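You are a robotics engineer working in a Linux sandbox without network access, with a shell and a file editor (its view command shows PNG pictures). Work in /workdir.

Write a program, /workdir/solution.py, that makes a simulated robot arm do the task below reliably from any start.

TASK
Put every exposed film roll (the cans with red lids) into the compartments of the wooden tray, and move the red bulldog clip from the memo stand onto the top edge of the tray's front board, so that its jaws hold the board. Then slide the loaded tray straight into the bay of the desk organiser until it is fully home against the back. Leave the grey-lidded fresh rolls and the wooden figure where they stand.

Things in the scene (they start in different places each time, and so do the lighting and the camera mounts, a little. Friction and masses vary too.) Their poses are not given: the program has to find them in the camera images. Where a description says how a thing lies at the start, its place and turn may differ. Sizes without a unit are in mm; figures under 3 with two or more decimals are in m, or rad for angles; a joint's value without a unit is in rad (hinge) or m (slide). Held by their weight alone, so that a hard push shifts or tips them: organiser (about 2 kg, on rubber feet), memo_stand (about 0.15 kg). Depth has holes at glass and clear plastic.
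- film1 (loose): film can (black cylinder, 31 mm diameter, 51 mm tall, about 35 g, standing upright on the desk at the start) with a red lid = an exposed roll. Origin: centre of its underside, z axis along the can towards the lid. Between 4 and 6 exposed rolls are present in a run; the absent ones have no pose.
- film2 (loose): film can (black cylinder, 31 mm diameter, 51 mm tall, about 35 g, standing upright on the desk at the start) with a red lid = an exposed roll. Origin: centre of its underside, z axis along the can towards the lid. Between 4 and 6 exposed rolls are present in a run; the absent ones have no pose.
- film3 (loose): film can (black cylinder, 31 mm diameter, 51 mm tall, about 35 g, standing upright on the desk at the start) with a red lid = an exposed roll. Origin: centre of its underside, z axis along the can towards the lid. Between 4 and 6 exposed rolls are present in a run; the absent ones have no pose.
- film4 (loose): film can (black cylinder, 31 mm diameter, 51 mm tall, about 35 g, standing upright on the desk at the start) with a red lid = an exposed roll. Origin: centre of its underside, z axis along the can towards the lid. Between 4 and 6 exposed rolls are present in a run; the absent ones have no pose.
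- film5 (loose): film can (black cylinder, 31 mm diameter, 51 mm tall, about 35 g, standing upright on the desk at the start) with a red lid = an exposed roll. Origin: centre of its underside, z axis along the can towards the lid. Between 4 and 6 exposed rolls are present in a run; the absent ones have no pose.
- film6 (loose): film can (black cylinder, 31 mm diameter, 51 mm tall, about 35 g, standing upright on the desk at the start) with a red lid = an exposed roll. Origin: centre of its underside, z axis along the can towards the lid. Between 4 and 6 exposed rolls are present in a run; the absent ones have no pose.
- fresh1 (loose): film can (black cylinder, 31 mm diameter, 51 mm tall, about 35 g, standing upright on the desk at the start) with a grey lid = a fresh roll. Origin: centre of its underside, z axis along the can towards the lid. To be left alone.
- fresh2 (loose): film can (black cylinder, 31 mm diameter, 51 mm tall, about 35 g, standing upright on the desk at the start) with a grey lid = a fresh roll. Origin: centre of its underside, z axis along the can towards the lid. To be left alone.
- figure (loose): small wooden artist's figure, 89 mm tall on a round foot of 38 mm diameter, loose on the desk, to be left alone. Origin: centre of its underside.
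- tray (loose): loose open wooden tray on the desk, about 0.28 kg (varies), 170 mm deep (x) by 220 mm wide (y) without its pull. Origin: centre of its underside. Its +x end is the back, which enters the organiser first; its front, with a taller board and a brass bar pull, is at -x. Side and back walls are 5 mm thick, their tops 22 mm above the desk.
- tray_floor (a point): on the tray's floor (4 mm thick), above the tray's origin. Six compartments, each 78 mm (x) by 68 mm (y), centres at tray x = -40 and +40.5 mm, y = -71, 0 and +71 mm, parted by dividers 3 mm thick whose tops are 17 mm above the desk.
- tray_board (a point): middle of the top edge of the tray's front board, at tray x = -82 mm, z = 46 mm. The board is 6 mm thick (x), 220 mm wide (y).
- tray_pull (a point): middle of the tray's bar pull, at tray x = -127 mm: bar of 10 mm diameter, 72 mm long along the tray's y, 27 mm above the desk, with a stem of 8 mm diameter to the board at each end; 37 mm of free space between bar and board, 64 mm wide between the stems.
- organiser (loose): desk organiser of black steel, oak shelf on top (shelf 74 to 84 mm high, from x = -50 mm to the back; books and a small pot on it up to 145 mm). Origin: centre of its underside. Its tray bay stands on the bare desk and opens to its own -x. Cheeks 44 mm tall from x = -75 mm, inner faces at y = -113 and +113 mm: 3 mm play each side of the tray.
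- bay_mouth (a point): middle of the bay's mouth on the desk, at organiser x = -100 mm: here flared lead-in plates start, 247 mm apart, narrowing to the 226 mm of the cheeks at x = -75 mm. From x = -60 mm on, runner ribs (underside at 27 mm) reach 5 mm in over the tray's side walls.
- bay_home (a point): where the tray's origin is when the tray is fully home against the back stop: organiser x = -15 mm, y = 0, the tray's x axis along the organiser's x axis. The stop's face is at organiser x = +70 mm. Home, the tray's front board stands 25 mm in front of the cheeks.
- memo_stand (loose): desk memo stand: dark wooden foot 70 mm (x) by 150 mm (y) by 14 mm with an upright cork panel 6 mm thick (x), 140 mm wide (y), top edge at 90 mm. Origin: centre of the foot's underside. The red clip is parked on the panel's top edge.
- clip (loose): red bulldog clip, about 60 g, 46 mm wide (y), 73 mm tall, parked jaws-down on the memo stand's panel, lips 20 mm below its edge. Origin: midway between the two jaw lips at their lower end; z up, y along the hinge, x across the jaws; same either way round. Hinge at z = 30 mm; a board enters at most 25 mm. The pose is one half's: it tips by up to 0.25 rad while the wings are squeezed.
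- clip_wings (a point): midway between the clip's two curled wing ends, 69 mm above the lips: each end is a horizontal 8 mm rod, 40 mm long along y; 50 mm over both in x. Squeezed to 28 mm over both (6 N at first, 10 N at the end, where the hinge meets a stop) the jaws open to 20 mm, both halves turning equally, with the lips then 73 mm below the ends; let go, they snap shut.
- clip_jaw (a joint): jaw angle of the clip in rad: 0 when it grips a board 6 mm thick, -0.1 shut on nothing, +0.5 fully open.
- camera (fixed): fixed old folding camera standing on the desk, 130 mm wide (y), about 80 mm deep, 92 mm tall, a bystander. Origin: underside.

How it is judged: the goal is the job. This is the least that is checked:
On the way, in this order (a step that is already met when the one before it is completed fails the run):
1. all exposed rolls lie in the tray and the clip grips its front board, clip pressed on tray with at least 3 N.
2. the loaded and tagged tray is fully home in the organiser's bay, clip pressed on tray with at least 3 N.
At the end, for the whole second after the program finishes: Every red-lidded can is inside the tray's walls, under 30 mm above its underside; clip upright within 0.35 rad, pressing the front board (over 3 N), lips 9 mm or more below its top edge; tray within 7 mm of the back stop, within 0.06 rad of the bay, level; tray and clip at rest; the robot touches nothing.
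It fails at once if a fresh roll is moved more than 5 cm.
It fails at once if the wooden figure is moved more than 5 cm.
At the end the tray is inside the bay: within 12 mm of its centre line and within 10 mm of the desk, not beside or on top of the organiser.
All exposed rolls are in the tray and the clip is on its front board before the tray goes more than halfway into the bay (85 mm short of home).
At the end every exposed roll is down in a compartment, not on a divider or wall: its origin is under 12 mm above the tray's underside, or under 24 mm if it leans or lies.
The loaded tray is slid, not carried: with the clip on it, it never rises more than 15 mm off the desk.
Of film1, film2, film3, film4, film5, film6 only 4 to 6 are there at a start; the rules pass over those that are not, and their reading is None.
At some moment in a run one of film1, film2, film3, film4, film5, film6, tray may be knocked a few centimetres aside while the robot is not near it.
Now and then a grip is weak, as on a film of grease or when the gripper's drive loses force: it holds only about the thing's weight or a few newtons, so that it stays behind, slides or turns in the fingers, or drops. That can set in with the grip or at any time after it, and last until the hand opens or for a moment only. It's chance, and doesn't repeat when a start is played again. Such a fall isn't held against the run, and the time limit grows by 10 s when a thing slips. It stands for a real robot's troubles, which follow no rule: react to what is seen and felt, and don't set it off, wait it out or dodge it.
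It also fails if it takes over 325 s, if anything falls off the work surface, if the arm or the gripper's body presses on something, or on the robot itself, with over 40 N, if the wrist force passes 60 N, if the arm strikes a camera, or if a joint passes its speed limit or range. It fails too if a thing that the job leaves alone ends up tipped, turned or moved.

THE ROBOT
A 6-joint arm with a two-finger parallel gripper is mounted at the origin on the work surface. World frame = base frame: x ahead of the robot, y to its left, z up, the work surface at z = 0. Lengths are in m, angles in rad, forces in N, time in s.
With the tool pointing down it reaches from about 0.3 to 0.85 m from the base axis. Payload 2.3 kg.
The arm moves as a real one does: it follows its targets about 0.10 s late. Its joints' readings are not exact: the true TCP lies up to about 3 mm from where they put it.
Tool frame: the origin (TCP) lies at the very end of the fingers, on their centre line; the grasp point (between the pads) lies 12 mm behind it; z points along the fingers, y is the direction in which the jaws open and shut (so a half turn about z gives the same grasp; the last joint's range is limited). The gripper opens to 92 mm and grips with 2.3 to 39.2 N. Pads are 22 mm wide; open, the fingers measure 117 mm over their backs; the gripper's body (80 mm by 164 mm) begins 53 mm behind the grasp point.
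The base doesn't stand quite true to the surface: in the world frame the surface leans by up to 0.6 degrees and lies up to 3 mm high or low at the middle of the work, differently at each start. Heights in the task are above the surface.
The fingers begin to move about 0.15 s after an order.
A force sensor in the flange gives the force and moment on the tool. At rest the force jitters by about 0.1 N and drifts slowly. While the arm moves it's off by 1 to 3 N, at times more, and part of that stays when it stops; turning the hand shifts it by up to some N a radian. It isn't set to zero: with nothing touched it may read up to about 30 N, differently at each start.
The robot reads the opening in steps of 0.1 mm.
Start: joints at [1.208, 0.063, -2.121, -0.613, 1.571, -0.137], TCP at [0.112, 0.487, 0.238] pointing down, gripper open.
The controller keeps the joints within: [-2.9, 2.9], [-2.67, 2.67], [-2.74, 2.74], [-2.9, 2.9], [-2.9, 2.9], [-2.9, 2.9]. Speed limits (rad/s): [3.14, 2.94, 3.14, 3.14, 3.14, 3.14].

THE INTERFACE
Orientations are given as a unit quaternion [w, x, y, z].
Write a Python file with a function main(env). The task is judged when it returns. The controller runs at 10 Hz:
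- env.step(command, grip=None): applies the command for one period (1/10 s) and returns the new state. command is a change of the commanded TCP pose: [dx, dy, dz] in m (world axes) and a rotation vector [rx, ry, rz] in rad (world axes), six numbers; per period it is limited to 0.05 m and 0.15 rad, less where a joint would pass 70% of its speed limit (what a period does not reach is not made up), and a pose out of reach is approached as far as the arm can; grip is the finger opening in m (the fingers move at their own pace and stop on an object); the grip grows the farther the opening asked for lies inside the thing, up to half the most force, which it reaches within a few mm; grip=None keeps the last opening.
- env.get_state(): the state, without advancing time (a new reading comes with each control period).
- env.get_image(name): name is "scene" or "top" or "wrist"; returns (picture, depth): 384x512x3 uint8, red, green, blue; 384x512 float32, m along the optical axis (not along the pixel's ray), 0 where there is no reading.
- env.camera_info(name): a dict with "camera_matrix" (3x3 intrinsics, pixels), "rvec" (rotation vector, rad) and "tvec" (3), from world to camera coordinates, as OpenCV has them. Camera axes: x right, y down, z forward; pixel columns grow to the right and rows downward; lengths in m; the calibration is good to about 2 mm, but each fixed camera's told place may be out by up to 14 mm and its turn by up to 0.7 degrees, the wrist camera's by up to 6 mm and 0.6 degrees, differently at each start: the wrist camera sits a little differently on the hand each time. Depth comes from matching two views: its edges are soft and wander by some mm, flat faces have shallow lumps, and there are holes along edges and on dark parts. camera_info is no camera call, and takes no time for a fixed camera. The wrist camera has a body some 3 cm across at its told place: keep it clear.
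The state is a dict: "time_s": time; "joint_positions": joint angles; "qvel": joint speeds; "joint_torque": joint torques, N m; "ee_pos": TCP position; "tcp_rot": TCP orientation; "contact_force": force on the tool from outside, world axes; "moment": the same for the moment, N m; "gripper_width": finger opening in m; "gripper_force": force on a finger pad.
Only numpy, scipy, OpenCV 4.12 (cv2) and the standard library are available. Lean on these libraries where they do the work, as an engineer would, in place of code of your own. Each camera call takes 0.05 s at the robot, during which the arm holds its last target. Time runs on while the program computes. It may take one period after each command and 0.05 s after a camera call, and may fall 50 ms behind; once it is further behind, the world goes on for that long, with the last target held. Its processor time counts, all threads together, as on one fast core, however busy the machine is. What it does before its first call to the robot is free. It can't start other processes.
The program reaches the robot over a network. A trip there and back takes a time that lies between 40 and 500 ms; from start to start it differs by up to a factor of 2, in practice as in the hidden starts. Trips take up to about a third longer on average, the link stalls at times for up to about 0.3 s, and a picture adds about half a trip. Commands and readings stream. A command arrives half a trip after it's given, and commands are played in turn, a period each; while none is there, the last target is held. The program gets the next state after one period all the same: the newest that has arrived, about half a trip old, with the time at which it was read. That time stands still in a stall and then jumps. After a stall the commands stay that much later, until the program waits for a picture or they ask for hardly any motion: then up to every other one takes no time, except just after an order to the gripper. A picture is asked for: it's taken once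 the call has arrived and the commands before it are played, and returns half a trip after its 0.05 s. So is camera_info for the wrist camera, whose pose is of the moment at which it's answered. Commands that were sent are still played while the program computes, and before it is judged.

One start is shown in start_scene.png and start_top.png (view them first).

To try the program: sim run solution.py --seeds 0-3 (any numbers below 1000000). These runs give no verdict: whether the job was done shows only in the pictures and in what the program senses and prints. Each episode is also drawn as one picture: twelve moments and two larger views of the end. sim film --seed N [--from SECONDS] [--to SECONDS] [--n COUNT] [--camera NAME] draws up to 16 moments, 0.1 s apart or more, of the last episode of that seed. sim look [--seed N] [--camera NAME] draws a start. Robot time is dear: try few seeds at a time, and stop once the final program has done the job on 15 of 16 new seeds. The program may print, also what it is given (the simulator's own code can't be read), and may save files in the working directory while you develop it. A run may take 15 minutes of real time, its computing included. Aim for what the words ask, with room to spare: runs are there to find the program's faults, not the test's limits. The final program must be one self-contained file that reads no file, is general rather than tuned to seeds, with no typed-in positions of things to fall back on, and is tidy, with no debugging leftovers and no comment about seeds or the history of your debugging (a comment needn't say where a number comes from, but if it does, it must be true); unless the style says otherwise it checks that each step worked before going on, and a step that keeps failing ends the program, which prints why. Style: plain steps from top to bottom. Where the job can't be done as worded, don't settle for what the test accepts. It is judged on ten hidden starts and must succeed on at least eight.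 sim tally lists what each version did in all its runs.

View /workdir/start_scene.png

View /workdir/start_top.png

```bash
cd /workdir; ls -la; sim --help; sim run --help; sim look --help; sim film --help; nproc; python3 -V
```

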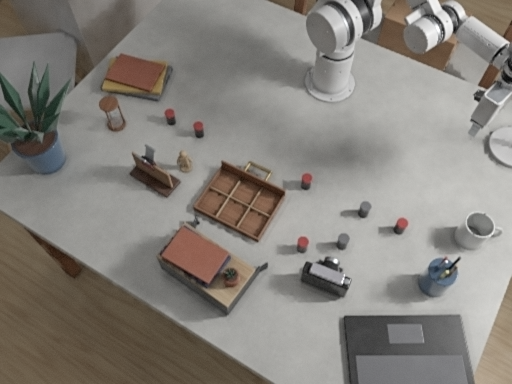

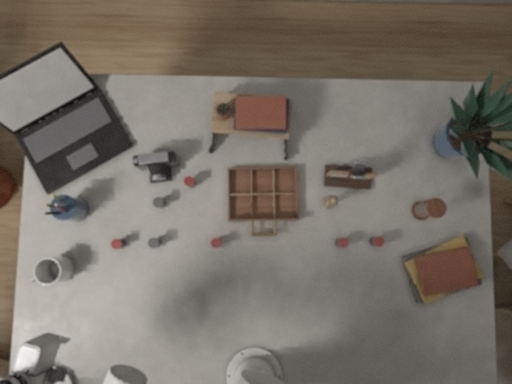

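```text
total 500
drwxr-xr-x  3 agent agent   4096 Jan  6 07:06 .
drwxr-xr-x 23 root  root    4096 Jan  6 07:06 ..
drwxr-xr-x  2 agent agent   4096 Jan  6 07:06 pics
-rw-r--r--  1 agent agent 259562 Jan  1  1970 start_scene.png
-rw-r--r--  1 agent agent 234209 Jan  1  1970 start_top.png
usage: sim [-h] {run,look,film,tally} ...

positional arguments:
  {run,look,film,tally}

options:
  -h, --help            show this help message and exit
usage: sim run [-h] [--seeds SEEDS] [--film] program

positional arguments:
  program

options:
  -h, --help     show this help message and exit
  --seeds SEEDS
  --film
usage: sim look [-h] [--seed SEED] [--camera CAMERA]

options:
  -h, --help       show this help message and exit
  --seed SEED
  --camera CAMERA
usage: sim film [-h] [--seed SEED] [--from START] [--to STOP] [--n N]
                [--camera CAMERA]

options:
  -h, --help       show this help message and exit
  --seed SEED
  --from START
  --to STOP
  --n N
  --camera CAMERA
4
Python 3.13.15
```

```bash
cd /workdir; for s in 1 2 3 4 5 6; do sim look --seed $s --camera top; done; sim look --seed 1 --camera wrist; ls pics; sim tally; python3 -c "import cv2,scipy,numpy;print(cv2.__version__,scipy.__version__,numpy.__version__)"; python3 -c "import matplotlib"
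```

```text
picture: /workdir/pics/look_1.png
picture: /workdir/pics/look_2.png
picture: /workdir/pics/look_3.png
picture: /workdir/pics/look_4.png
picture: /workdir/pics/look_5.png
picture: /workdir/pics/look_6.png
picture: /workdir/pics/look_7.png
look_1.png
look_2.png
look_3.png
look_4.png
look_5.png
look_6.png
look_7.png
no runs yet
4.12.0 1.16.1 2.3.5
Traceback (most recent call last):
  File "<string>", line 1, in <module>
    import matplotlib
ModuleNotFoundError: No module named 'matplotlib'
```

```bash
cd /workdir; python3 -c "
import cv2,numpy as np
im=[cv2.imread(f'pics/look_{i}.png') for i in range(1,8)]
print([i.shape for i in im])
cv2.imwrite('m.png',np.vstack([np.hstack(im[0:3]),np.hstack(im[3:6])]))"
```

View /workdir/m.png

View /workdir/pics/look_7.png

```text
[(384, 512, 3), (384, 512, 3), (384, 512, 3), (384, 512, 3), (384, 512, 3), (384, 512, 3), (384, 512, 3)]
```

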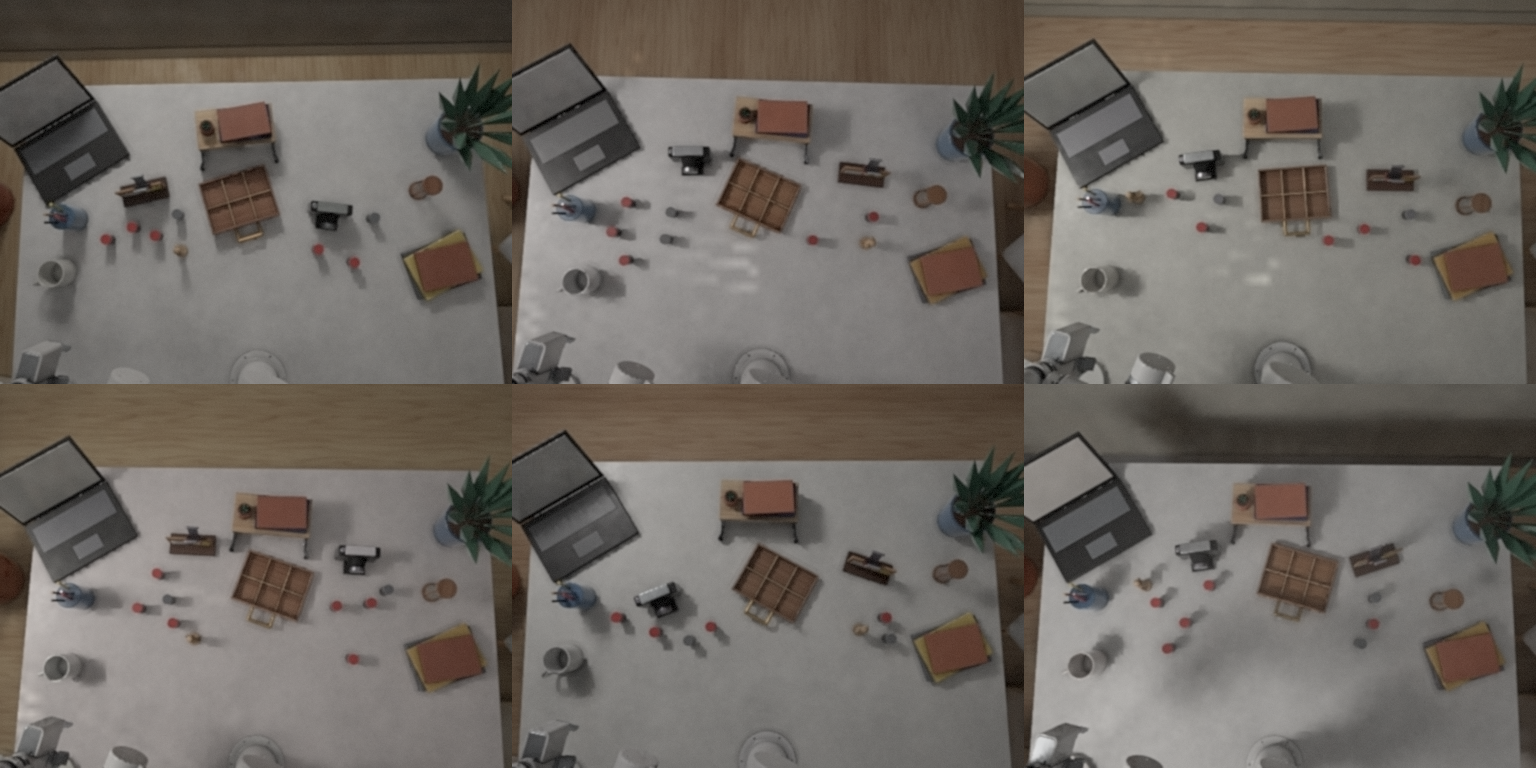

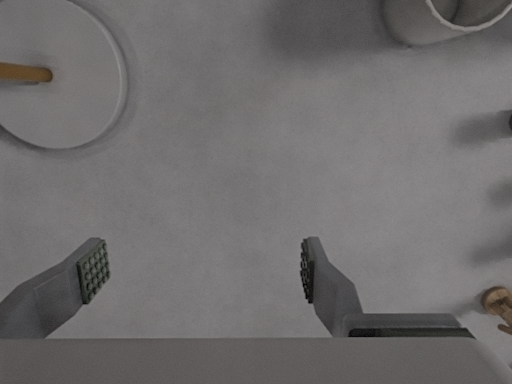

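```bash
mkdir -p /workdir/d; cd /workdir; cat > ex0.py <<'E'
import numpy as np, pickle, time
from scipy.spatial.transform import Rotation as Ro
np.set_printoptions(precision=4,suppress=True)
def R_of(s): q=s['tcp_rot']; return Ro.from_quat([q[1],q[2],q[3],q[0]]).as_matrix()
def main(env):
    s=env.get_state(); print(s); print(R_of(s))
    for n in ['top','scene','wrist']:
        c=env.camera_info(n); R=Ro.from_rotvec(np.ravel(c['rvec'])).as_matrix(); t=np.ravel(c['tvec'])
        print(n,c,-R.T@t,R.T)
    print('cam in tool',R_of(s).T@(-R.T@t-s['ee_pos']),R_of(s).T@R.T)
    for i in range(25):
        s=env.step([0.01,0,0,0,0,0] if i<10 else [0]*6, 0.02 if i>12 else None); print(s['time_s'],s['ee_pos'],s['gripper_width'],s['contact_force'],s['gripper_force'])
    for n in ['top','scene','wrist']:
        env.get_image(n); print(env.get_state()['time_s'])
E
sim run ex0.py --seeds 1
```

```text
seed 1: ran (4.46 s)
  peaks (forces smoothed over 0.04 s; joint_speed as a share of its limit): {'wrist_N': 0.54, 'joint_speed': 0.06}
  printed:
    {'time_s': 0.0, 'joint_positions': array([ 1.208 ,  0.0634, -2.1208, -0.6126,  1.5708, -0.137 ]), 'qvel': array([-0.0001,  0.0003, -0.001 ,  0.0004,  0.0013,  0.0012]), 'joint_torque': array([ -0.1398, -18.2264,  15.7952,  -3.7013,  -0.0021,   0.0048]), 'ee_pos': array([0.1119, 0.4871, 0.2383]), 'tcp_rot': array([ 0.0002,  0.7823,  0.6229, -0.0004]), 'contact_force': array([ 1.3277, -9.9959, -4.3357]), 'moment': array([-0.1038,  0.0362, -0.098 ]), 'gripper_force': 0.0, 'gripper_width': 0.091848}
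    [[ 0.2239  0.9746 -0.0003]
     [ 0.9746 -0.2239 -0.0008]
     [-0.0008 -0.0001 -1.    ]]
    top {'camera_matrix': array([[394.7973,   0.    , 256.3268],
           [  0.    , 394.7973, 199.4071],
           [  0.    ,   0.    ,   1.    ]]), 'rvec': array([ 2.1362, -2.1806,  0.1206]), 'tvec': array([0.0208, 0.535 , 1.204 ])} [0.391  0.0046 1.2583] [[-0.0202 -0.9929  0.1168]
     [-0.9998  0.0208  0.0042]
     [-0.0066 -0.1167 -0.9931]]
    scene {'camera_matrix': array([[513.5022,   0.    , 249.384 ],
           [  0.    , 513.5022, 186.9165],
           [  0.    ,   0.    ,   1.    ]]), 'rvec': array([ 1.3462,  2.4703, -0.6463]), 'tvec': array([ 0.2769, -0.3479,  1.7638])} [1.1461 0.3891 1.3579] [[-0.5397  0.7289 -0.4213]
     [ 0.8418  0.4734 -0.2594]
     [ 0.0104 -0.4946 -0.869 ]]
    wrist {'camera_matrix': array([[343.2013,   0.    , 259.0472],
           [  0.    , 343.2013, 188.8819],
           [  0.    ,   0.    ,   1.    ]]), 'rvec': array([-2.8451,  0.3222,  0.0468]), 'tvec': array([-0.0214,  0.4446,  0.5333])} [0.1498 0.5551 0.3897] [[ 0.9746 -0.2148 -0.0627]
     [-0.2237 -0.9368 -0.269 ]
     [-0.001   0.2762 -0.9611]]
    cam in tool [ 0.0746  0.0217 -0.1515] [[ 0.0001 -0.9613 -0.2754]
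     [ 1.      0.0004 -0.0008]
     [ 0.0008 -0.2754  0.9613]]
    0.1417 [0.1119 0.4871 0.2383] 0.091848 [  1.3817 -10.0805  -4.3794] 0.0
    0.2333 [0.1135 0.4872 0.2387] 0.091848 [  1.1625 -10.1932  -4.8132] 0.0
    0.3417 [0.1229 0.4875 0.2395] 0.091848 [ 1.247  -9.675  -3.6827] 0.0
    0.4417 [0.1332 0.4878 0.2393] 0.091848 [ 0.7115 -9.6926 -4.6207] 0.0
    0.5417 [0.1431 0.4875 0.2387] 0.091848 [ 1.4644 -9.2376 -4.042 ] 0.0
    0.6417 [0.1531 0.4874 0.2384] 0.091848 [ 1.3198 -9.388  -4.8223] 0.0
    0.7417 [0.163  0.4874 0.2385] 0.091848 [ 0.5746 -9.1918 -5.2007] 0.0
    0.8333 [0.1721 0.4874 0.2385] 0.091848 [ 0.9911 -9.2823 -4.1328] 0.0
    0.9417 [0.1829 0.4874 0.2385] 0.091848 [ 0.5901 -8.2476 -4.4671] 0.0
    1.0417 [0.1929 0.4873 0.2385] 0.091848 [  1.036  -10.546   -3.1623] 0.0
    1.1333 [0.202  0.4873 0.2385] 0.091848 [ 1.142  -9.3113 -4.503 ] 0.0
    1.2417 [0.211  0.4875 0.2384] 0.091848 [ 1.886  -9.3529 -4.2771] 0.0
    1.3417 [0.2125 0.4875 0.2382] 0.091848 [ 1.3251 -9.4931 -3.3699] 0.0
    1.4417 [0.2125 0.4875 0.2384] 0.091848 [ 1.4655 -9.4925 -3.7144] 0.0
    1.5417 [0.2125 0.4875 0.2388] 0.091848 [ 1.5999 -9.4521 -3.5945] 0.0
    1.6417 [0.2125 0.4875 0.2389] 0.08900999999999999 [ 1.5933 -9.1526 -3.7899] 0.0
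    1.7417 [0.2123 0.4873 0.2387] 0.07765799999999999 [ 1.2698 -9.7644 -3.8175] 0.0
    1.8417 [0.2121 0.4873 0.2385] 0.064758 [ 1.1921 -9.5441 -3.8081] 0.0
    1.9417 [0.212  0.4873 0.2385] 0.05159999999999999 [ 1.5513 -9.6916 -3.8103] 0.0
    2.0417 [0.212  0.4873 0.2385] 0.038570999999999994 [ 1.2159 -9.4308 -3.7591] 0.0
    2.1417 [0.2119 0.4873 0.2385] 0.025542 [ 1.2269 -9.2588 -3.7223] 0.0
    2.2417 [0.2119 0.4873 0.2385] 0.02064 [ 1.3723 -9.8374 -3.7272] 0.0
    2.3417 [0.2119 0.4873 0.2385] 0.020124 [ 0.8576 -9.653  -3.9636] 0.0
    2.4417 [0.2119 0.4873 0.2385] 0.019995 [ 0.9875 -9.2611 -3.9345] 0.0
    2.5417 [0.2119 0.4873 0.2384] 0.019995 [ 1.161  -9.3968 -4.0633] 0.0
    2.75
    2.9417
    3.1167
seed 1 drawn, picture: /workdir/pics/film_1_1.png
1 run
```

```bash
cd /workdir; cat > ex1.py <<'E'
import numpy as np, pickle, os
def main(env):
    out={}
    for n in ['top','scene','wrist']:
        out[n]=(env.camera_info(n),[env.get_image(n) for _ in range(2)])
    out['s']=env.get_state()
    import hashlib
    h=hashlib.md5(np.asarray(out['top'][0]['tvec']).tobytes()).hexdigest()[:6]
    pickle.dump(out,open(f'/workdir/d/fix_{h}.pkl','wb')); print(h,out['s']['time_s'])
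E
sim run ex1.py --seeds 0-11 | grep -v -e peaks -e printed -e drawn; ls d
```

```text
seed 0: ran (2.76 s)
    32c45d 1.3833
seed 1: ran (2.47 s)
    a96779 1.1167
seed 2: ran (2.49 s)
    ba47c5 1.15
seed 3: ran (2.77 s)
    f14f85 1.4167
seed 4: ran (2.28 s)
    461e63 0.95
seed 5: ran (2.87 s)
    b79343 1.5
seed 6: ran (2.23 s)
    c6a2c6 0.9
seed 7: ran (2.84 s)
    95e6e3 1.4833
seed 8: ran (2.61 s)
    f3b133 1.25
seed 9: ran (2.55 s)
    ec054d 1.2083
seed 10: ran (2.83 s)
    b8fbf8 1.475
seed 11: ran (2.57 s)
    606a65 1.2167
12 run
fix_32c45d.pkl
fix_461e63.pkl
fix_606a65.pkl
fix_95e6e3.pkl
fix_a96779.pkl
fix_b79343.pkl
fix_b8fbf8.pkl
fix_ba47c5.pkl
fix_c6a2c6.pkl
fix_ec054d.pkl
fix_f14f85.pkl
fix_f3b133.pkl
```

```bash
cd /workdir; i=0; for h in 32c45d a96779 ba47c5 f14f85 461e63 b79343 c6a2c6 95e6e3 f3b133 ec054d b8fbf8 606a65; do mv d/fix_$h.pkl d/fix$i.pkl; i=$((i+1)); done
cat > v.py <<'E'
import numpy as np,pickle,cv2
from scipy.spatial.transform import Rotation as Ro
np.set_printoptions(precision=4,suppress=True,linewidth=160)
def cloud(c,d):
    K=c['camera_matrix'];R=Ro.from_rotvec(np.ravel(c['rvec'])).as_matrix();t=np.ravel(c['tvec'])
    v,u=np.mgrid[:384,:512]
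    P=np.dstack([(u-K[0,2])/K[0,0]*d,(v-K[1,2])/K[1,1]*d,d])
    return (P-t)@R
def hm(z,ok,lo=-.01,hi=.11):
    h=cv2.applyColorMap(np.clip((z-lo)/(hi-lo)*255,0,255).astype(np.uint8),cv2.COLORMAP_TURBO);h[~ok]=0;return h
E
python3 -c "
from v import *
rows=[]
for s in [0,7]:
  o=pickle.load(open(f'd/fix{s}.pkl','rb'))
  for n,sl in [('top',np.s_[70:300,60:460]),('scene',np.s_[90:320,70:470])]:
    c,ims=o[n]; im,d=ims[0];P=cloud(c,d)
    print(np.abs(ims[0][1]-ims[1][1])[(d>0)&(ims[1][1]>0)].mean())
    rows.append(cv2.resize(np.hstack([im[sl][...,::-1],hm(P[...,2],d>0)[sl]]),None,fx=2,fy=2,interpolation=cv2.INTER_CUBIC))
cv2.imwrite('m.png',np.vstack(rows))"
```

View /workdir/m.png

```text
0.004230034
0.006030866
0.0042763967
0.005549577
```

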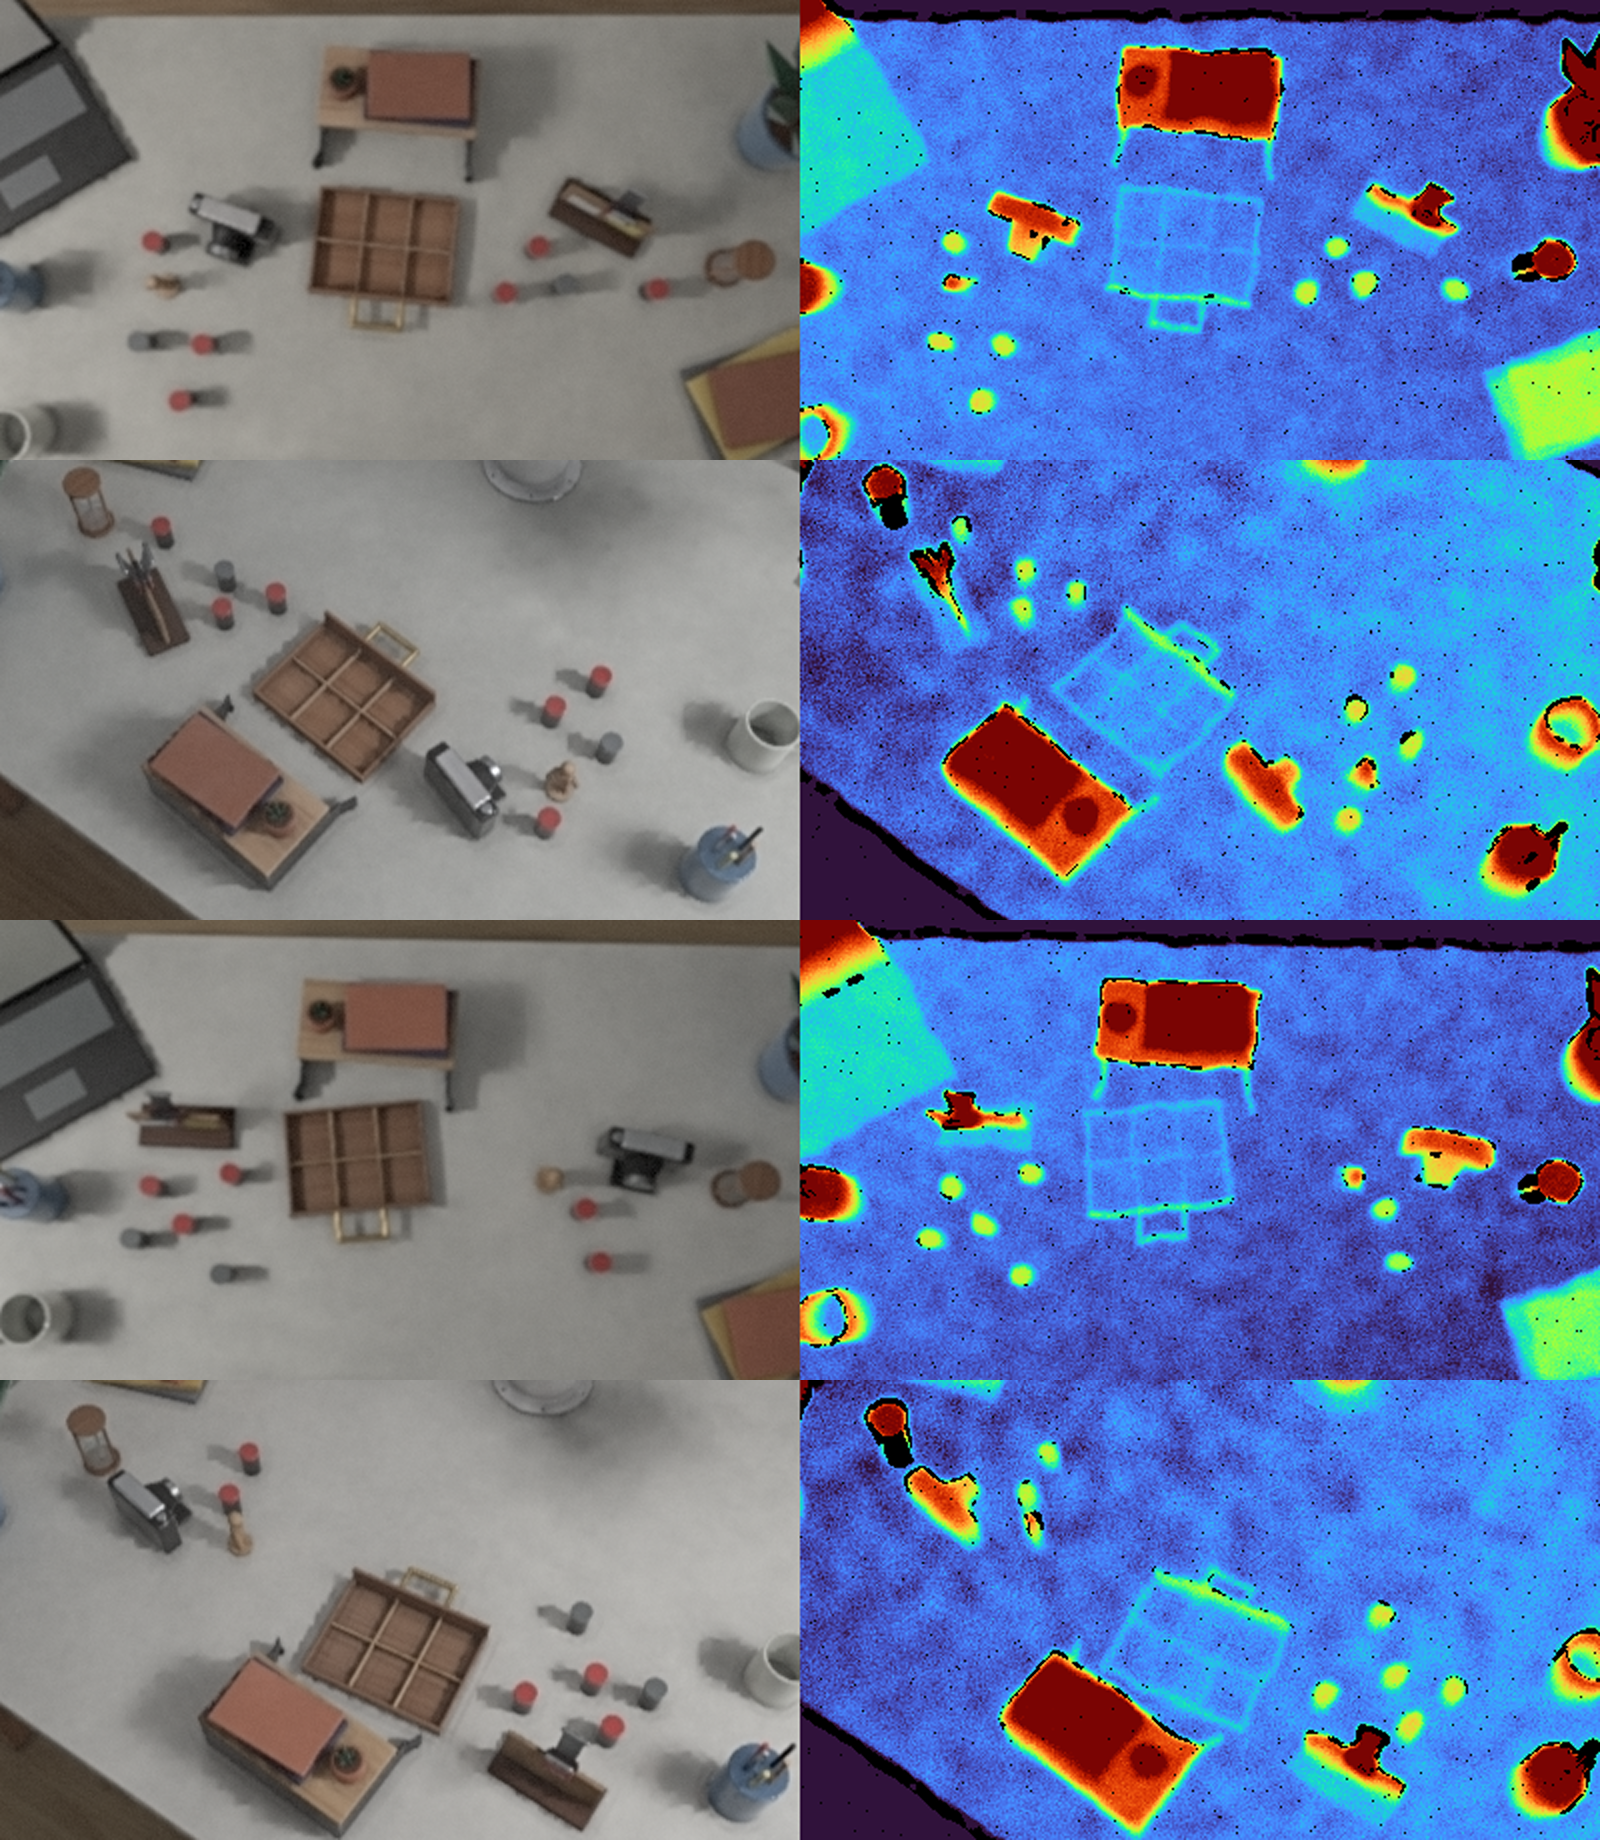

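```bash
cd /workdir; cat > c0.py <<'E'
from v import *
from scipy import ndimage
GRID=0.003; X0,X1,Y0,Y1=0.15,0.95,-0.66,0.66
def fit_plane(P):
    A=np.c_[P[:,:2],np.ones(len(P))]; k=np.abs(P[:,2])<0.04
    for tol in (0.015,0.008,0.006,0.006):
        w=np.linalg.lstsq(A[k],P[k,2],rcond=None)[0]; k=np.abs(P[:,2]-A@w)<tol
    return w
def maps(c,im,d):
    P=cloud(c,d); ok=(d>0)&(P[...,0]>X0)&(P[...,0]<X1)&(P[...,1]>Y0)&(P[...,1]<Y1)
    w=fit_plane(P[ok][::7]); p=P[ok]; h=p[:,2]-p[:,:2]@w[:2]-w[2]; col=im[ok]
    o=np.argsort(h); i=((p[o,0]-X0)/GRID).astype(int); j=((p[o,1]-Y0)/GRID).astype(int)
    sh=(int((X1-X0)/GRID)+1,int((Y1-Y0)/GRID)+1)
    H=np.full(sh,np.nan,np.float32);C=np.zeros(sh+(3,),np.float32);H[i,j]=h[o];C[i,j]=col[o]
    idx=ndimage.distance_transform_edt(np.isnan(H),return_distances=False,return_indices=True)
    return H[tuple(idx)],C[tuple(idx)],w
if __name__=='__main__':
  rows=[]
  for s in range(6):
    o=pickle.load(open(f'd/fix{s}.pkl','rb'));c,ims=o['top'];H,C,w=maps(c,*ims[0]);print(w)
    g=np.median(C[H<.005],axis=0);N=C/g; red=(N[...,0]-N[...,1])/(N[...,0]+N[...,1]); yel=(N[...,1]-N[...,2])/(N[...,1]+N[...,2])
    rows.append(np.hstack([C[...,::-1].astype(np.uint8),hm(H,H>-1,-.01,.15),hm(red,H>-1,0,.5),hm(yel,H>-1,0,.3)])[::-1])
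  cv2.imwrite('m.png',np.vstack(rows))
E
python3 c0.py
```

View /workdir/m.png

```text
[-0.0028  0.0078  0.0083]
[-0.0126  0.0089 -0.0035]
[0.0056 0.0099 0.0079]
[ 0.0076 -0.0048 -0.0026]
[-0.0086  0.0017 -0.0115]
[-0.0021  0.0094 -0.0135]
/workdir/c0.py:21: RuntimeWarning: invalid value encountered in divide
  g=np.median(C[H<.005],axis=0);N=C/g; red=(N[...,0]-N[...,1])/(N[...,0]+N[...,1]); yel=(N[...,1]-N[...,2])/(N[...,1]+N[...,2])
/workdir/v.py:10: RuntimeWarning: invalid value encountered in cast
  h=cv2.applyColorMap(np.clip((z-lo)/(hi-lo)*255,0,255).astype(np.uint8),cv2.COLORMAP_TURBO);h[~ok]=0;return h
```

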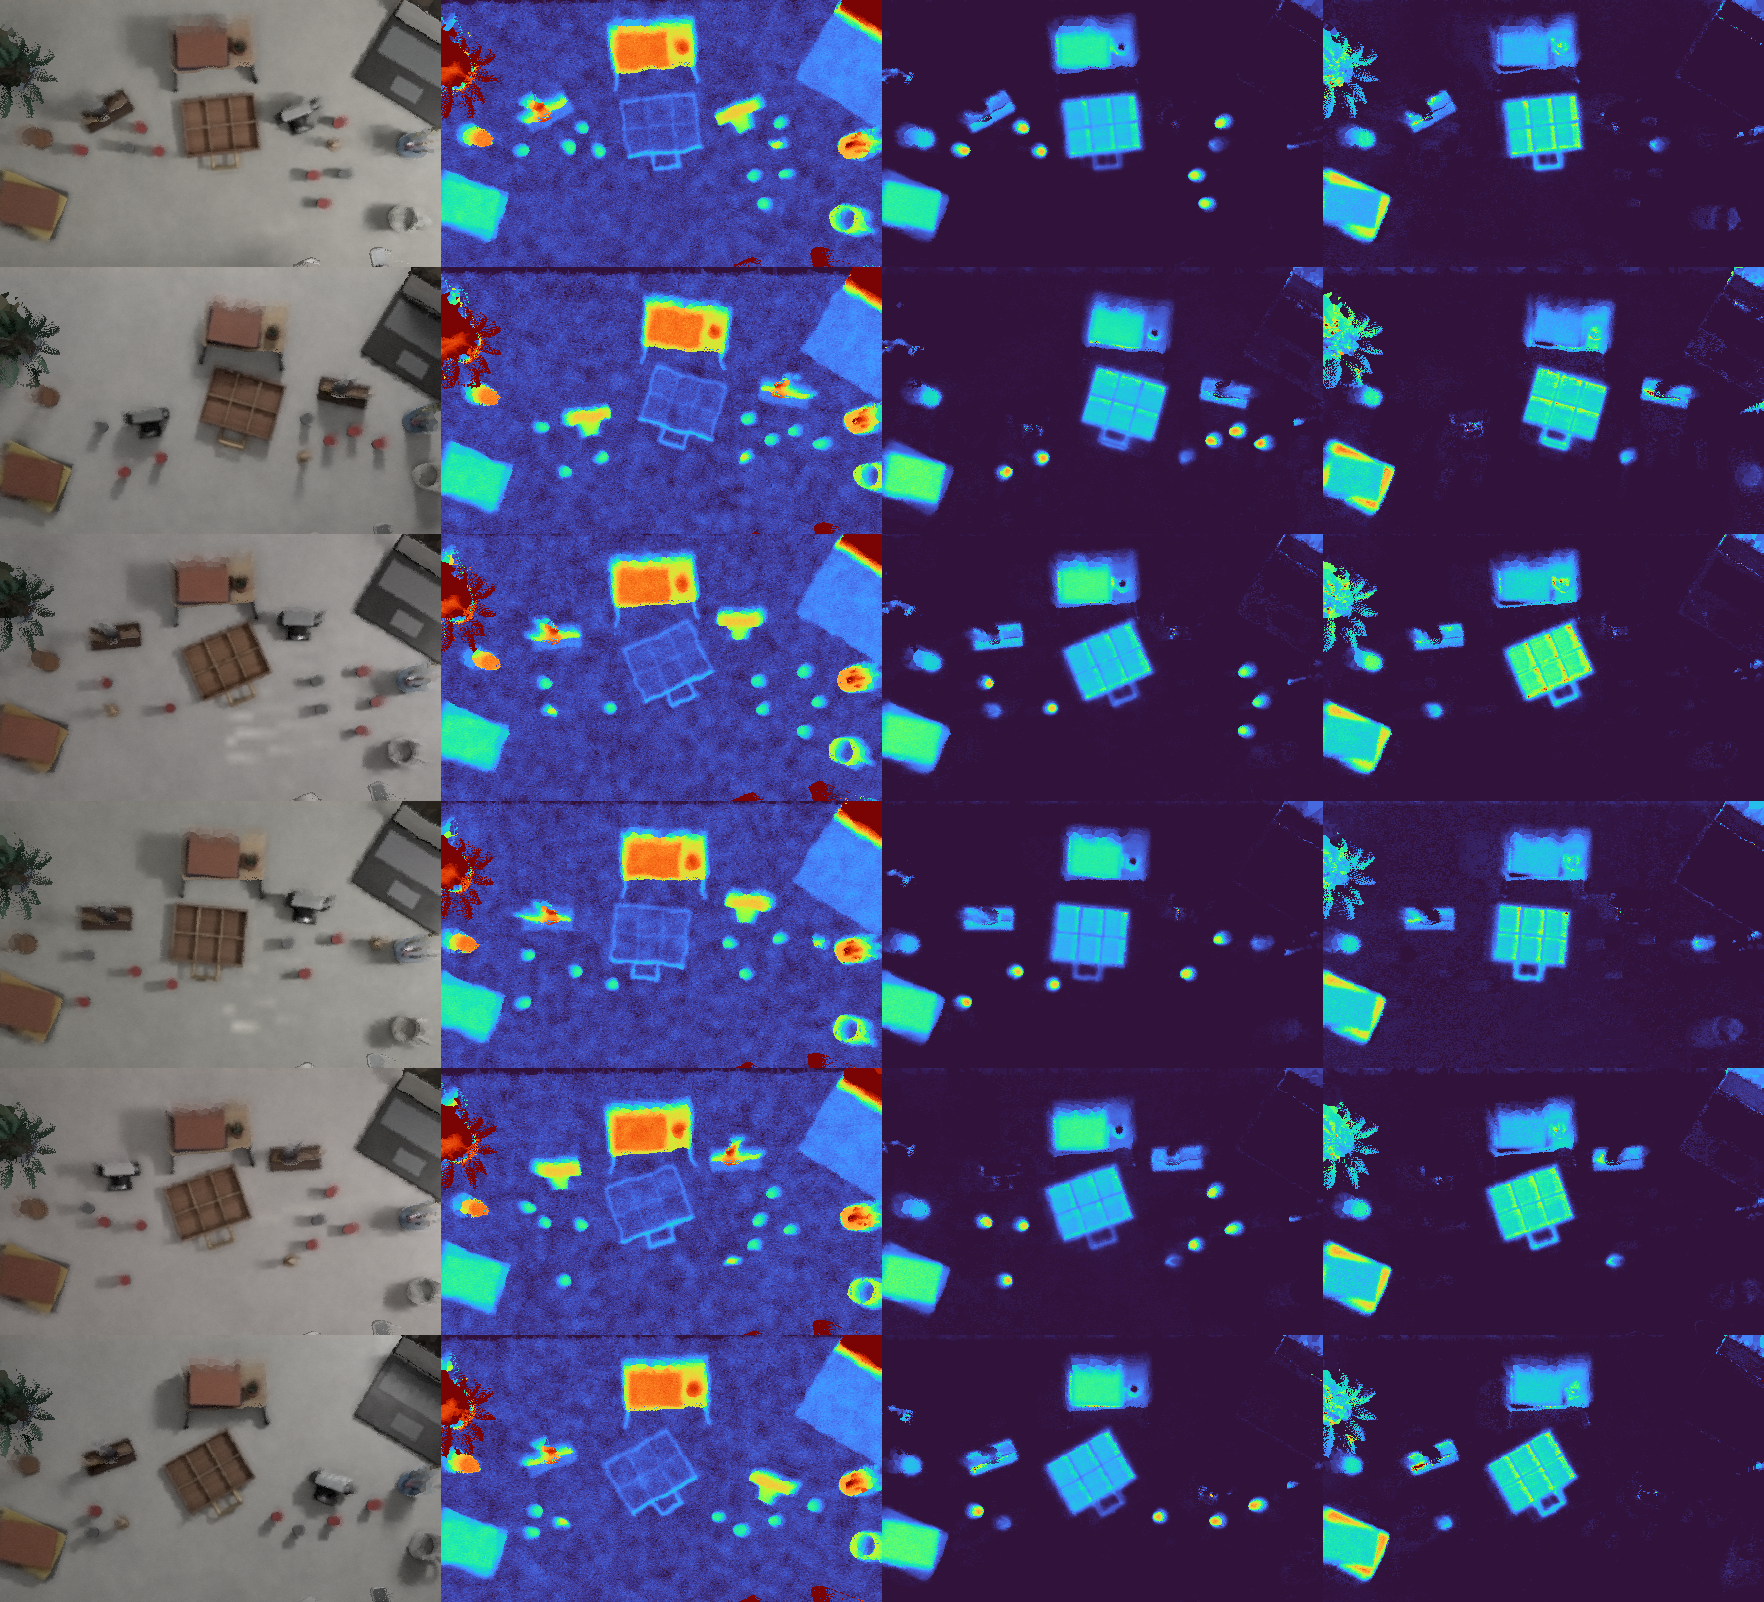

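```bash
cd /workdir; cat > base.py <<'E'
import numpy as np, cv2
from scipy import ndimage, optimize
from scipy.spatial.transform import Rotation
cv2.setNumThreads(1)
GRID=0.004; X0,X1,Y0,Y1=0.10,0.96,-0.70,0.70
def rot2(a): return np.array([[np.cos(a),-np.sin(a)],[np.sin(a),np.cos(a)]])
def down(yaw): return Rotation.from_euler('z',yaw).as_matrix()@np.diag([1.,-1,-1])
def rays(K):
    v,u=np.mgrid[:384,:512]
    return np.dstack([(u-K[0,2])/K[0,0],(v-K[1,2])/K[1,1],np.ones(u.shape)]).astype(np.float32)
def campose(c):
    R=Rotation.from_rotvec(np.ravel(c['rvec'])).as_matrix().T
    return R,-R@np.ravel(c['tvec'])
def fit_plane(P):
    A=np.c_[P[:,:2],np.ones(len(P))]; k=np.abs(P[:,2])<0.04
    for tol in (0.015,0.008,0.006,0.006):
        w=np.linalg.lstsq(A[k],P[k,2],rcond=None)[0]; k=np.abs(P[:,2]-A@w)<tol
    return w
def maps(c,im,d):
    R,t=campose(c);P=(rays(c['camera_matrix'])*d[...,None])@R.T+t
    ok=(d>0)&(P[...,0]>X0)&(P[...,0]<X1)&(P[...,1]>Y0)&(P[...,1]<Y1)&(P[...,2]>-.05)
    w=fit_plane(P[ok][::7]); p=P[ok]; h=p[:,2]-p[:,:2]@w[:2]-w[2]; col=im[ok]
    o=np.argsort(h); i=((p[o,0]-X0)/GRID).astype(int); j=((p[o,1]-Y0)/GRID).astype(int)
    sh=(int((X1-X0)/GRID)+1,int((Y1-Y0)/GRID)+1)
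    H=np.full(sh,np.nan,np.float32);C=np.zeros(sh+(3,),np.float32);H[i,j]=h[o];C[i,j]=col[o]
    idx=tuple(ndimage.distance_transform_edt(np.isnan(H),return_distances=False,return_indices=True))
    H,C=H[idx],C[idx]
    N=(C+2)/np.median(C[H<.005]+2,axis=0)
    return H,(N[...,0]-N[...,1])/(N[...,0]+N[...,1])
TRAY=[(-85,85,-110,110,10,1),(-85,-79,-110,110,40,1),(-132,-122,-36,36,25,.5),(-127,-85,28,36,25,.5),(-127,-85,-36,-28,25,.5)]
ORG=[(-50,75,-119,119,84,.7),(-100,-50,113,121,30,0),(-100,-50,-121,-113,30,0)]
STAND=[(-35,35,-75,75,14,.8),(-6,6,-70,70,75,.6)]
def match(H,red,boxes,yaws):
    F=np.dstack([np.clip(H,0,.084)/.05,np.clip(red/.12,0,1)]).astype(np.float32)
    n=int((np.abs(np.array(boxes)[:,:4]).max()*1.35+15)/1000/GRID)
    g=np.dstack(np.mgrid[-n:n+1,-n:n+1])*GRID*1000
    best=(np.inf,)
    for a in yaws:
        x,y=np.moveaxis(g@rot2(a),2,0); T=np.zeros(x.shape+(2,),np.float32)
        for x0,x1,y0,y1,h,wd in boxes: T[(x>=x0)&(x<=x1)&(y>=y0)&(y<=y1)]=h/50,wd
        M=cv2.dilate((T[...,0]>0).astype(np.float32),np.ones((9,9)))
        e=cv2.filter2D((F**2).sum(2),-1,M)-2*sum(cv2.filter2D(F[...,k].copy(),-1,T[...,k].copy()) for k in (0,1))
        e=1+e/(T**2).sum()
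        i,j=np.unravel_index(e.argmin(),e.shape)
        if e[i,j]<best[0]: best=(e[i,j],X0+(i+.5)*GRID,Y0+(j+.5)*GRID,a)
    return np.array(best)
class Arm:
    def __init__(s,env):
        s.env=env;s.st=env.get_state();s.p=np.array(s.st['ee_pos']);R=s.rot();s.yaw=np.arctan2(R[1,0],R[0,0]);s.R=R
    def rot(s): return Rotation.from_quat(s.st['tcp_rot'],scalar_first=True).as_matrix()
    def step(s,p,yaw,grip=None):
        R=down(yaw);s.st=s.env.step(np.r_[p-s.p,Rotation.from_matrix(R@s.R.T).as_rotvec()],grip);s.p,s.R,s.yaw=np.array(p),R,yaw
    def hold(s,n,grip=None):
        for _ in range(n): s.step(s.p,s.yaw,grip)
    def move(s,p,yaw,v=.3,grip=None):
        p0,y0=s.p,s.yaw;p=np.array(p,float);d=np.linalg.norm(p-p0)
        n=int(np.ceil(10*max(1.5*d/v,1.5*abs(yaw-y0)/1.3,np.sqrt(6*d/1.5),.2)))
        for k in range(1,n+1):
            u=k/n;u=u*u*(3-2*u);s.step(p0+u*(p-p0),y0+u*(yaw-y0),grip)
E
cat > t0.py <<'E'
from base import *
import pickle,time
np.set_printoptions(precision=3,suppress=True)
for s in range(12):
    o=pickle.load(open(f'd/fix{s}.pkl','rb'));c,ims=o['top'];t=time.time();H,r=maps(c,*ims[0])
    print(s,[match(H,r,b,np.arange(-.8,.81,.05)) for b in (TRAY,ORG,STAND)],time.time()-t)
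E
python3 t0.py
cat base.py > ex2.py; cat >> ex2.py <<'E'
import pickle,hashlib
def main(env):
    a=Arm(env);c=env.camera_info('top');H,r=maps(c,*env.get_image('top'))
    T,O,S=[match(H,r,b,np.arange(-.8,.81,.05))[1:] for b in (TRAY,ORG,STAND)]
    out=dict(T=T,O=O,S=S,v=[])
    def look(name,xy,z,yaw,off=(0,0)):
        a.move([*(xy+rot2(yaw)@off),z],yaw);a.hold(4);im=env.get_image('wrist');st=env.get_state();ci=env.camera_info('wrist')
        out['v'].append(dict(name=name,im=im,st=st,ci=ci,p=a.p,yaw=yaw));print(name,st['time_s'],st['ee_pos']-a.p,st['contact_force'])
    look('tray0',T[:2],.17,T[2]);look('tray+',T[:2],.17,T[2]+np.pi/2);look('tray-',T[:2],.17,T[2]-np.pi/2)
    m=O[:2]+rot2(O[2])@[-.08,0]
    look('org-',m,.18,O[2]-np.pi/2);look('org0',m,.18,O[2]);look('org+',m,.18,O[2]+np.pi/2)
    look('st+',S[:2],.18,S[2]+np.pi/2);look('st0',S[:2],.18,S[2]);look('st-',S[:2],.18,S[2]-np.pi/2)
    a.hold(8,.03);look('st-c',S[:2],.18,S[2]-np.pi/2);a.hold(8,.0);look('st-c2',S[:2],.18,S[2]-np.pi/2)
    a.hold(8,.092);look('cans',np.array([.42,.3]),.2,0)
    h=hashlib.md5(np.asarray(c['tvec']).tobytes()).hexdigest()[:6]
    pickle.dump(out,open(f'/workdir/d/w_{h}.pkl','wb'))
E
sim run ex2.py --seeds 0-2; mv d/w_32c45d.pkl d/w0.pkl;mv d/w_a96779.pkl d/w1.pkl;mv d/w_ba47c5.pkl d/w2.pkl
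```

```text
0 [array([ 0.073,  0.574,  0.002, -0.1  ]), array([ 0.148,  0.794, -0.022, -0.1  ]), array([ 0.678,  0.538, -0.21 ,  0.8  ])] 1.893907070159912
1 [array([0.088, 0.542, 0.066, 0.3  ]), array([0.136, 0.754, 0.074, 0.1  ]), array([0.601, 0.574, 0.37 , 0.2  ])] 2.085420846939087
2 [array([ 0.072,  0.57 ,  0.018, -0.4  ]), array([ 0.134,  0.79 , -0.022, -0.05 ]), array([ 0.669,  0.642, -0.314, -0.1  ])] 2.1192619800567627
3 [array([ 0.079,  0.546, -0.034,  0.1  ]), array([0.127, 0.766, 0.01 , 0.05 ]), array([ 0.542,  0.598, -0.338,  0.   ])] 1.8748390674591064
4 [array([ 0.078,  0.546, -0.038, -0.35 ]), array([ 0.133,  0.75 , -0.034, -0.1  ]), array([ 0.658,  0.678,  0.222, -0.1  ])] 1.7790560722351074
5 [array([ 0.075,  0.538, -0.034, -0.5  ]), array([ 0.138,  0.778,  0.014, -0.05 ]), array([ 0.592,  0.582, -0.334, -0.3  ])] 2.0445261001586914
6 [array([ 0.083,  0.57 , -0.07 , -0.25 ]), array([ 0.142,  0.778,  0.018, -0.05 ]), array([ 0.606,  0.63 , -0.314,  0.3  ])] 2.1298861503601074
7 [array([0.071, 0.578, 0.07 , 0.1  ]), array([ 0.143,  0.77 ,  0.046, -0.05 ]), array([ 0.612,  0.498,  0.366, -0.7  ])] 1.5802407264709473
8 [array([ 0.07 ,  0.55 , -0.062,  0.05 ]), array([0.151, 0.77 , 0.058, 0.05 ]), array([0.656, 0.414, 0.262, 0.   ])] 1.6724050045013428
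9 [array([0.072, 0.57 , 0.034, 0.   ]), array([ 0.138,  0.802, -0.018,  0.05 ]), array([ 0.695,  0.654, -0.25 , -0.25 ])] 1.9494621753692627
10 [array([0.077, 0.582, 0.058, 0.1  ]), array([ 0.119,  0.79 , -0.026, -0.05 ]), array([ 0.662,  0.458, -0.318,  0.8  ])] 2.0820939540863037
11 [array([ 0.071,  0.542,  0.014, -0.05 ]), array([ 0.113,  0.758, -0.03 , -0.05 ]), array([0.642, 0.398, 0.434, 0.75 ])] 2.125199794769287
seed 0: ran (36.53 s, 1.02 s of it while the program computed)
  peaks (forces smoothed over 0.04 s; joint_speed as a share of its limit): {'wrist_N': 0.69, 'joint_speed': 0.43}
  printed:
    tray0 5.2083 [9.19736522e-05 6.49144450e-04 1.06952871e-03] [ 12.48778099  -0.16934063 -17.31650683]
    tray+ 7.8833 [0.0001541  0.00042763 0.00073898] [  4.65598139  10.01250926 -17.26896468]
    tray- 12.3833 [0.00017221 0.00044247 0.00074911] [  3.1644547   -8.46404632 -17.25995818]
    org- 13.9333 [-0.00013154  0.00053526  0.00133495] [  3.22842309  -8.59278045 -16.90391697]
    org0 16.6417 [0.00015188 0.00085643 0.00050547] [ 12.58954438   0.42618896 -16.69965325]
    org+ 19.3333 [0.00016122 0.00046406 0.00089862] [  4.31657315  10.23198486 -17.63421041]
    st+ 21.525 [3.13074282e-04 9.63880620e-05 1.14803340e-03] [ -3.86879377   8.15227957 -16.72399314]
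    st0 24.3417 [0.00022624 0.00064775 0.00068586] [ 10.15233631   7.57489403 -17.73488834]
    st- 27.1833 [0.00014001 0.0004615  0.0007165 ] [ 10.60478224  -6.15028934 -17.37285896]
    st-c 29.0417 [0.0001438  0.00047829 0.00071275] [ 10.58658716  -5.89184149 -17.46722032]
    st-c2 30.7833 [0.00014216 0.000481   0.00070914] [ 10.79786981  -5.66327531 -17.04308541]
    cans 35.0583 [0.0001737  0.00017512 0.0008046 ] [ 13.31385905   0.87652797 -16.78775077]
seed 1: ran (34.02 s, 0.98 s of it while the program computed)
  peaks (forces smoothed over 0.04 s; joint_speed as a share of its limit): {'wrist_N': 0.66, 'joint_speed': 0.4}
  printed:
    tray0 4.8083 [-9.91818166e-05  4.05717706e-04  3.71937005e-04] [ -5.64223532 -10.17739486  -4.75206372]
    tray+ 7.4167 [6.97175536e-05 1.58321971e-04 1.86382663e-04] [ 3.79614176 -7.11777422 -4.43407522]
    tray- 11.8 [ 5.03363268e-05 -1.52970727e-04  1.19450664e-04] [-8.16558796 -2.39563693 -4.5036634 ]
    org- 13.2917 [-0.00019823  0.0002484   0.00066207] [-7.85671473 -0.79114719 -4.15203131]
    org0 15.875 [1.82525158e-06 3.70693402e-04 1.62918441e-04] [ -6.24437011 -10.01937466  -4.76030516]
    org+ 18.4583 [0.00011236 0.00019479 0.0002664 ] [ 2.40672624 -8.78401092 -3.80042687]
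    st+ 20.8417 [ 1.25109186e-04 -5.81897434e-05  1.94242204e-04] [ 3.81964317 -8.35681785 -4.35222072]
    st0 23.425 [4.91644753e-05 1.43700691e-04 2.29289215e-04] [-5.62521496 -9.40798969 -3.69456713]
    st- 26.0167 [7.99103028e-05 1.74230969e-04 1.53300606e-04] [-7.51087688 -0.98942427 -4.85839291]
    st-c 27.7833 [5.68648631e-05 1.63859321e-04 1.28975888e-04] [-7.46816474 -0.99626121 -4.65433154]
    st-c2 29.4833 [6.03651681e-05 1.63202275e-04 1.33665101e-04] [-7.35851144 -1.13632869 -4.73411824]
    cans 32.5833 [0.00032494 0.00025837 0.000363  ] [-7.10657508 -9.16362431 -3.96245957]
seed 2: ran (35.96 s, 1.06 s of it while the program computed)
  peaks (forces smoothed over 0.04 s; joint_speed as a share of its limit): {'wrist_N': 0.71, 'joint_speed': 0.4}
  printed:
    tray0 5.1667 [-2.81227742e-05  3.69852054e-04  4.53058032e-04] [ -3.31388369  -4.80604353 -14.85660115]
    tray+ 7.7583 [5.11609836e-05 1.25638655e-04 1.68341061e-04] [ -1.37948279  -3.83905388 -14.75022315]
    tray- 12.1583 [ 8.67951048e-05 -1.36276246e-04  2.01998425e-04] [ -3.92289373  -1.37604669 -14.49153931]
    org- 13.6083 [-0.00023089  0.00044731  0.00073373] [ -5.29289569  -2.27893459 -14.94100228]
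    org0 16.1833 [1.36046049e-04 6.81043420e-05 2.99003108e-04] [ -3.52295324  -4.72901017 -14.3177619 ]
    org+ 18.775 [0.00014201 0.00025666 0.00027942] [ -0.67085561  -2.45778845 -14.75354066]
    st+ 21.075 [ 1.66834359e-06  5.55078429e-04 -5.31325810e-05] [ -0.10919117  -3.17276477 -14.72332926]
    st0 23.6417 [0.00032663 0.00017233 0.00046092] [ -3.769423    -4.77815508 -14.34336544]
    st- 26.2167 [-6.31072186e-05 -7.15609919e-05  1.48797333e-04] [ -4.11712805  -2.00744341 -14.29648447]
    st-c 27.9667 [8.67371254e-05 1.77558921e-04 2.47158370e-04] [ -4.38967524  -2.4451496  -13.72468631]
    st-c2 29.675 [8.69021528e-05 1.80511144e-04 2.42608412e-04] [ -4.34922187  -2.79050494 -13.95183251]
    cans 34.4417 [ 5.89153912e-05 -2.08935961e-04  9.98210434e-05] [ -3.05825767  -5.31209503 -15.0805793 ]
seed 0 drawn, picture: /workdir/pics/film_16_0.png
seed 1 drawn, picture: /workdir/pics/film_16_1.png
seed 2 drawn, picture: /workdir/pics/film_16_2.png
3 run
```

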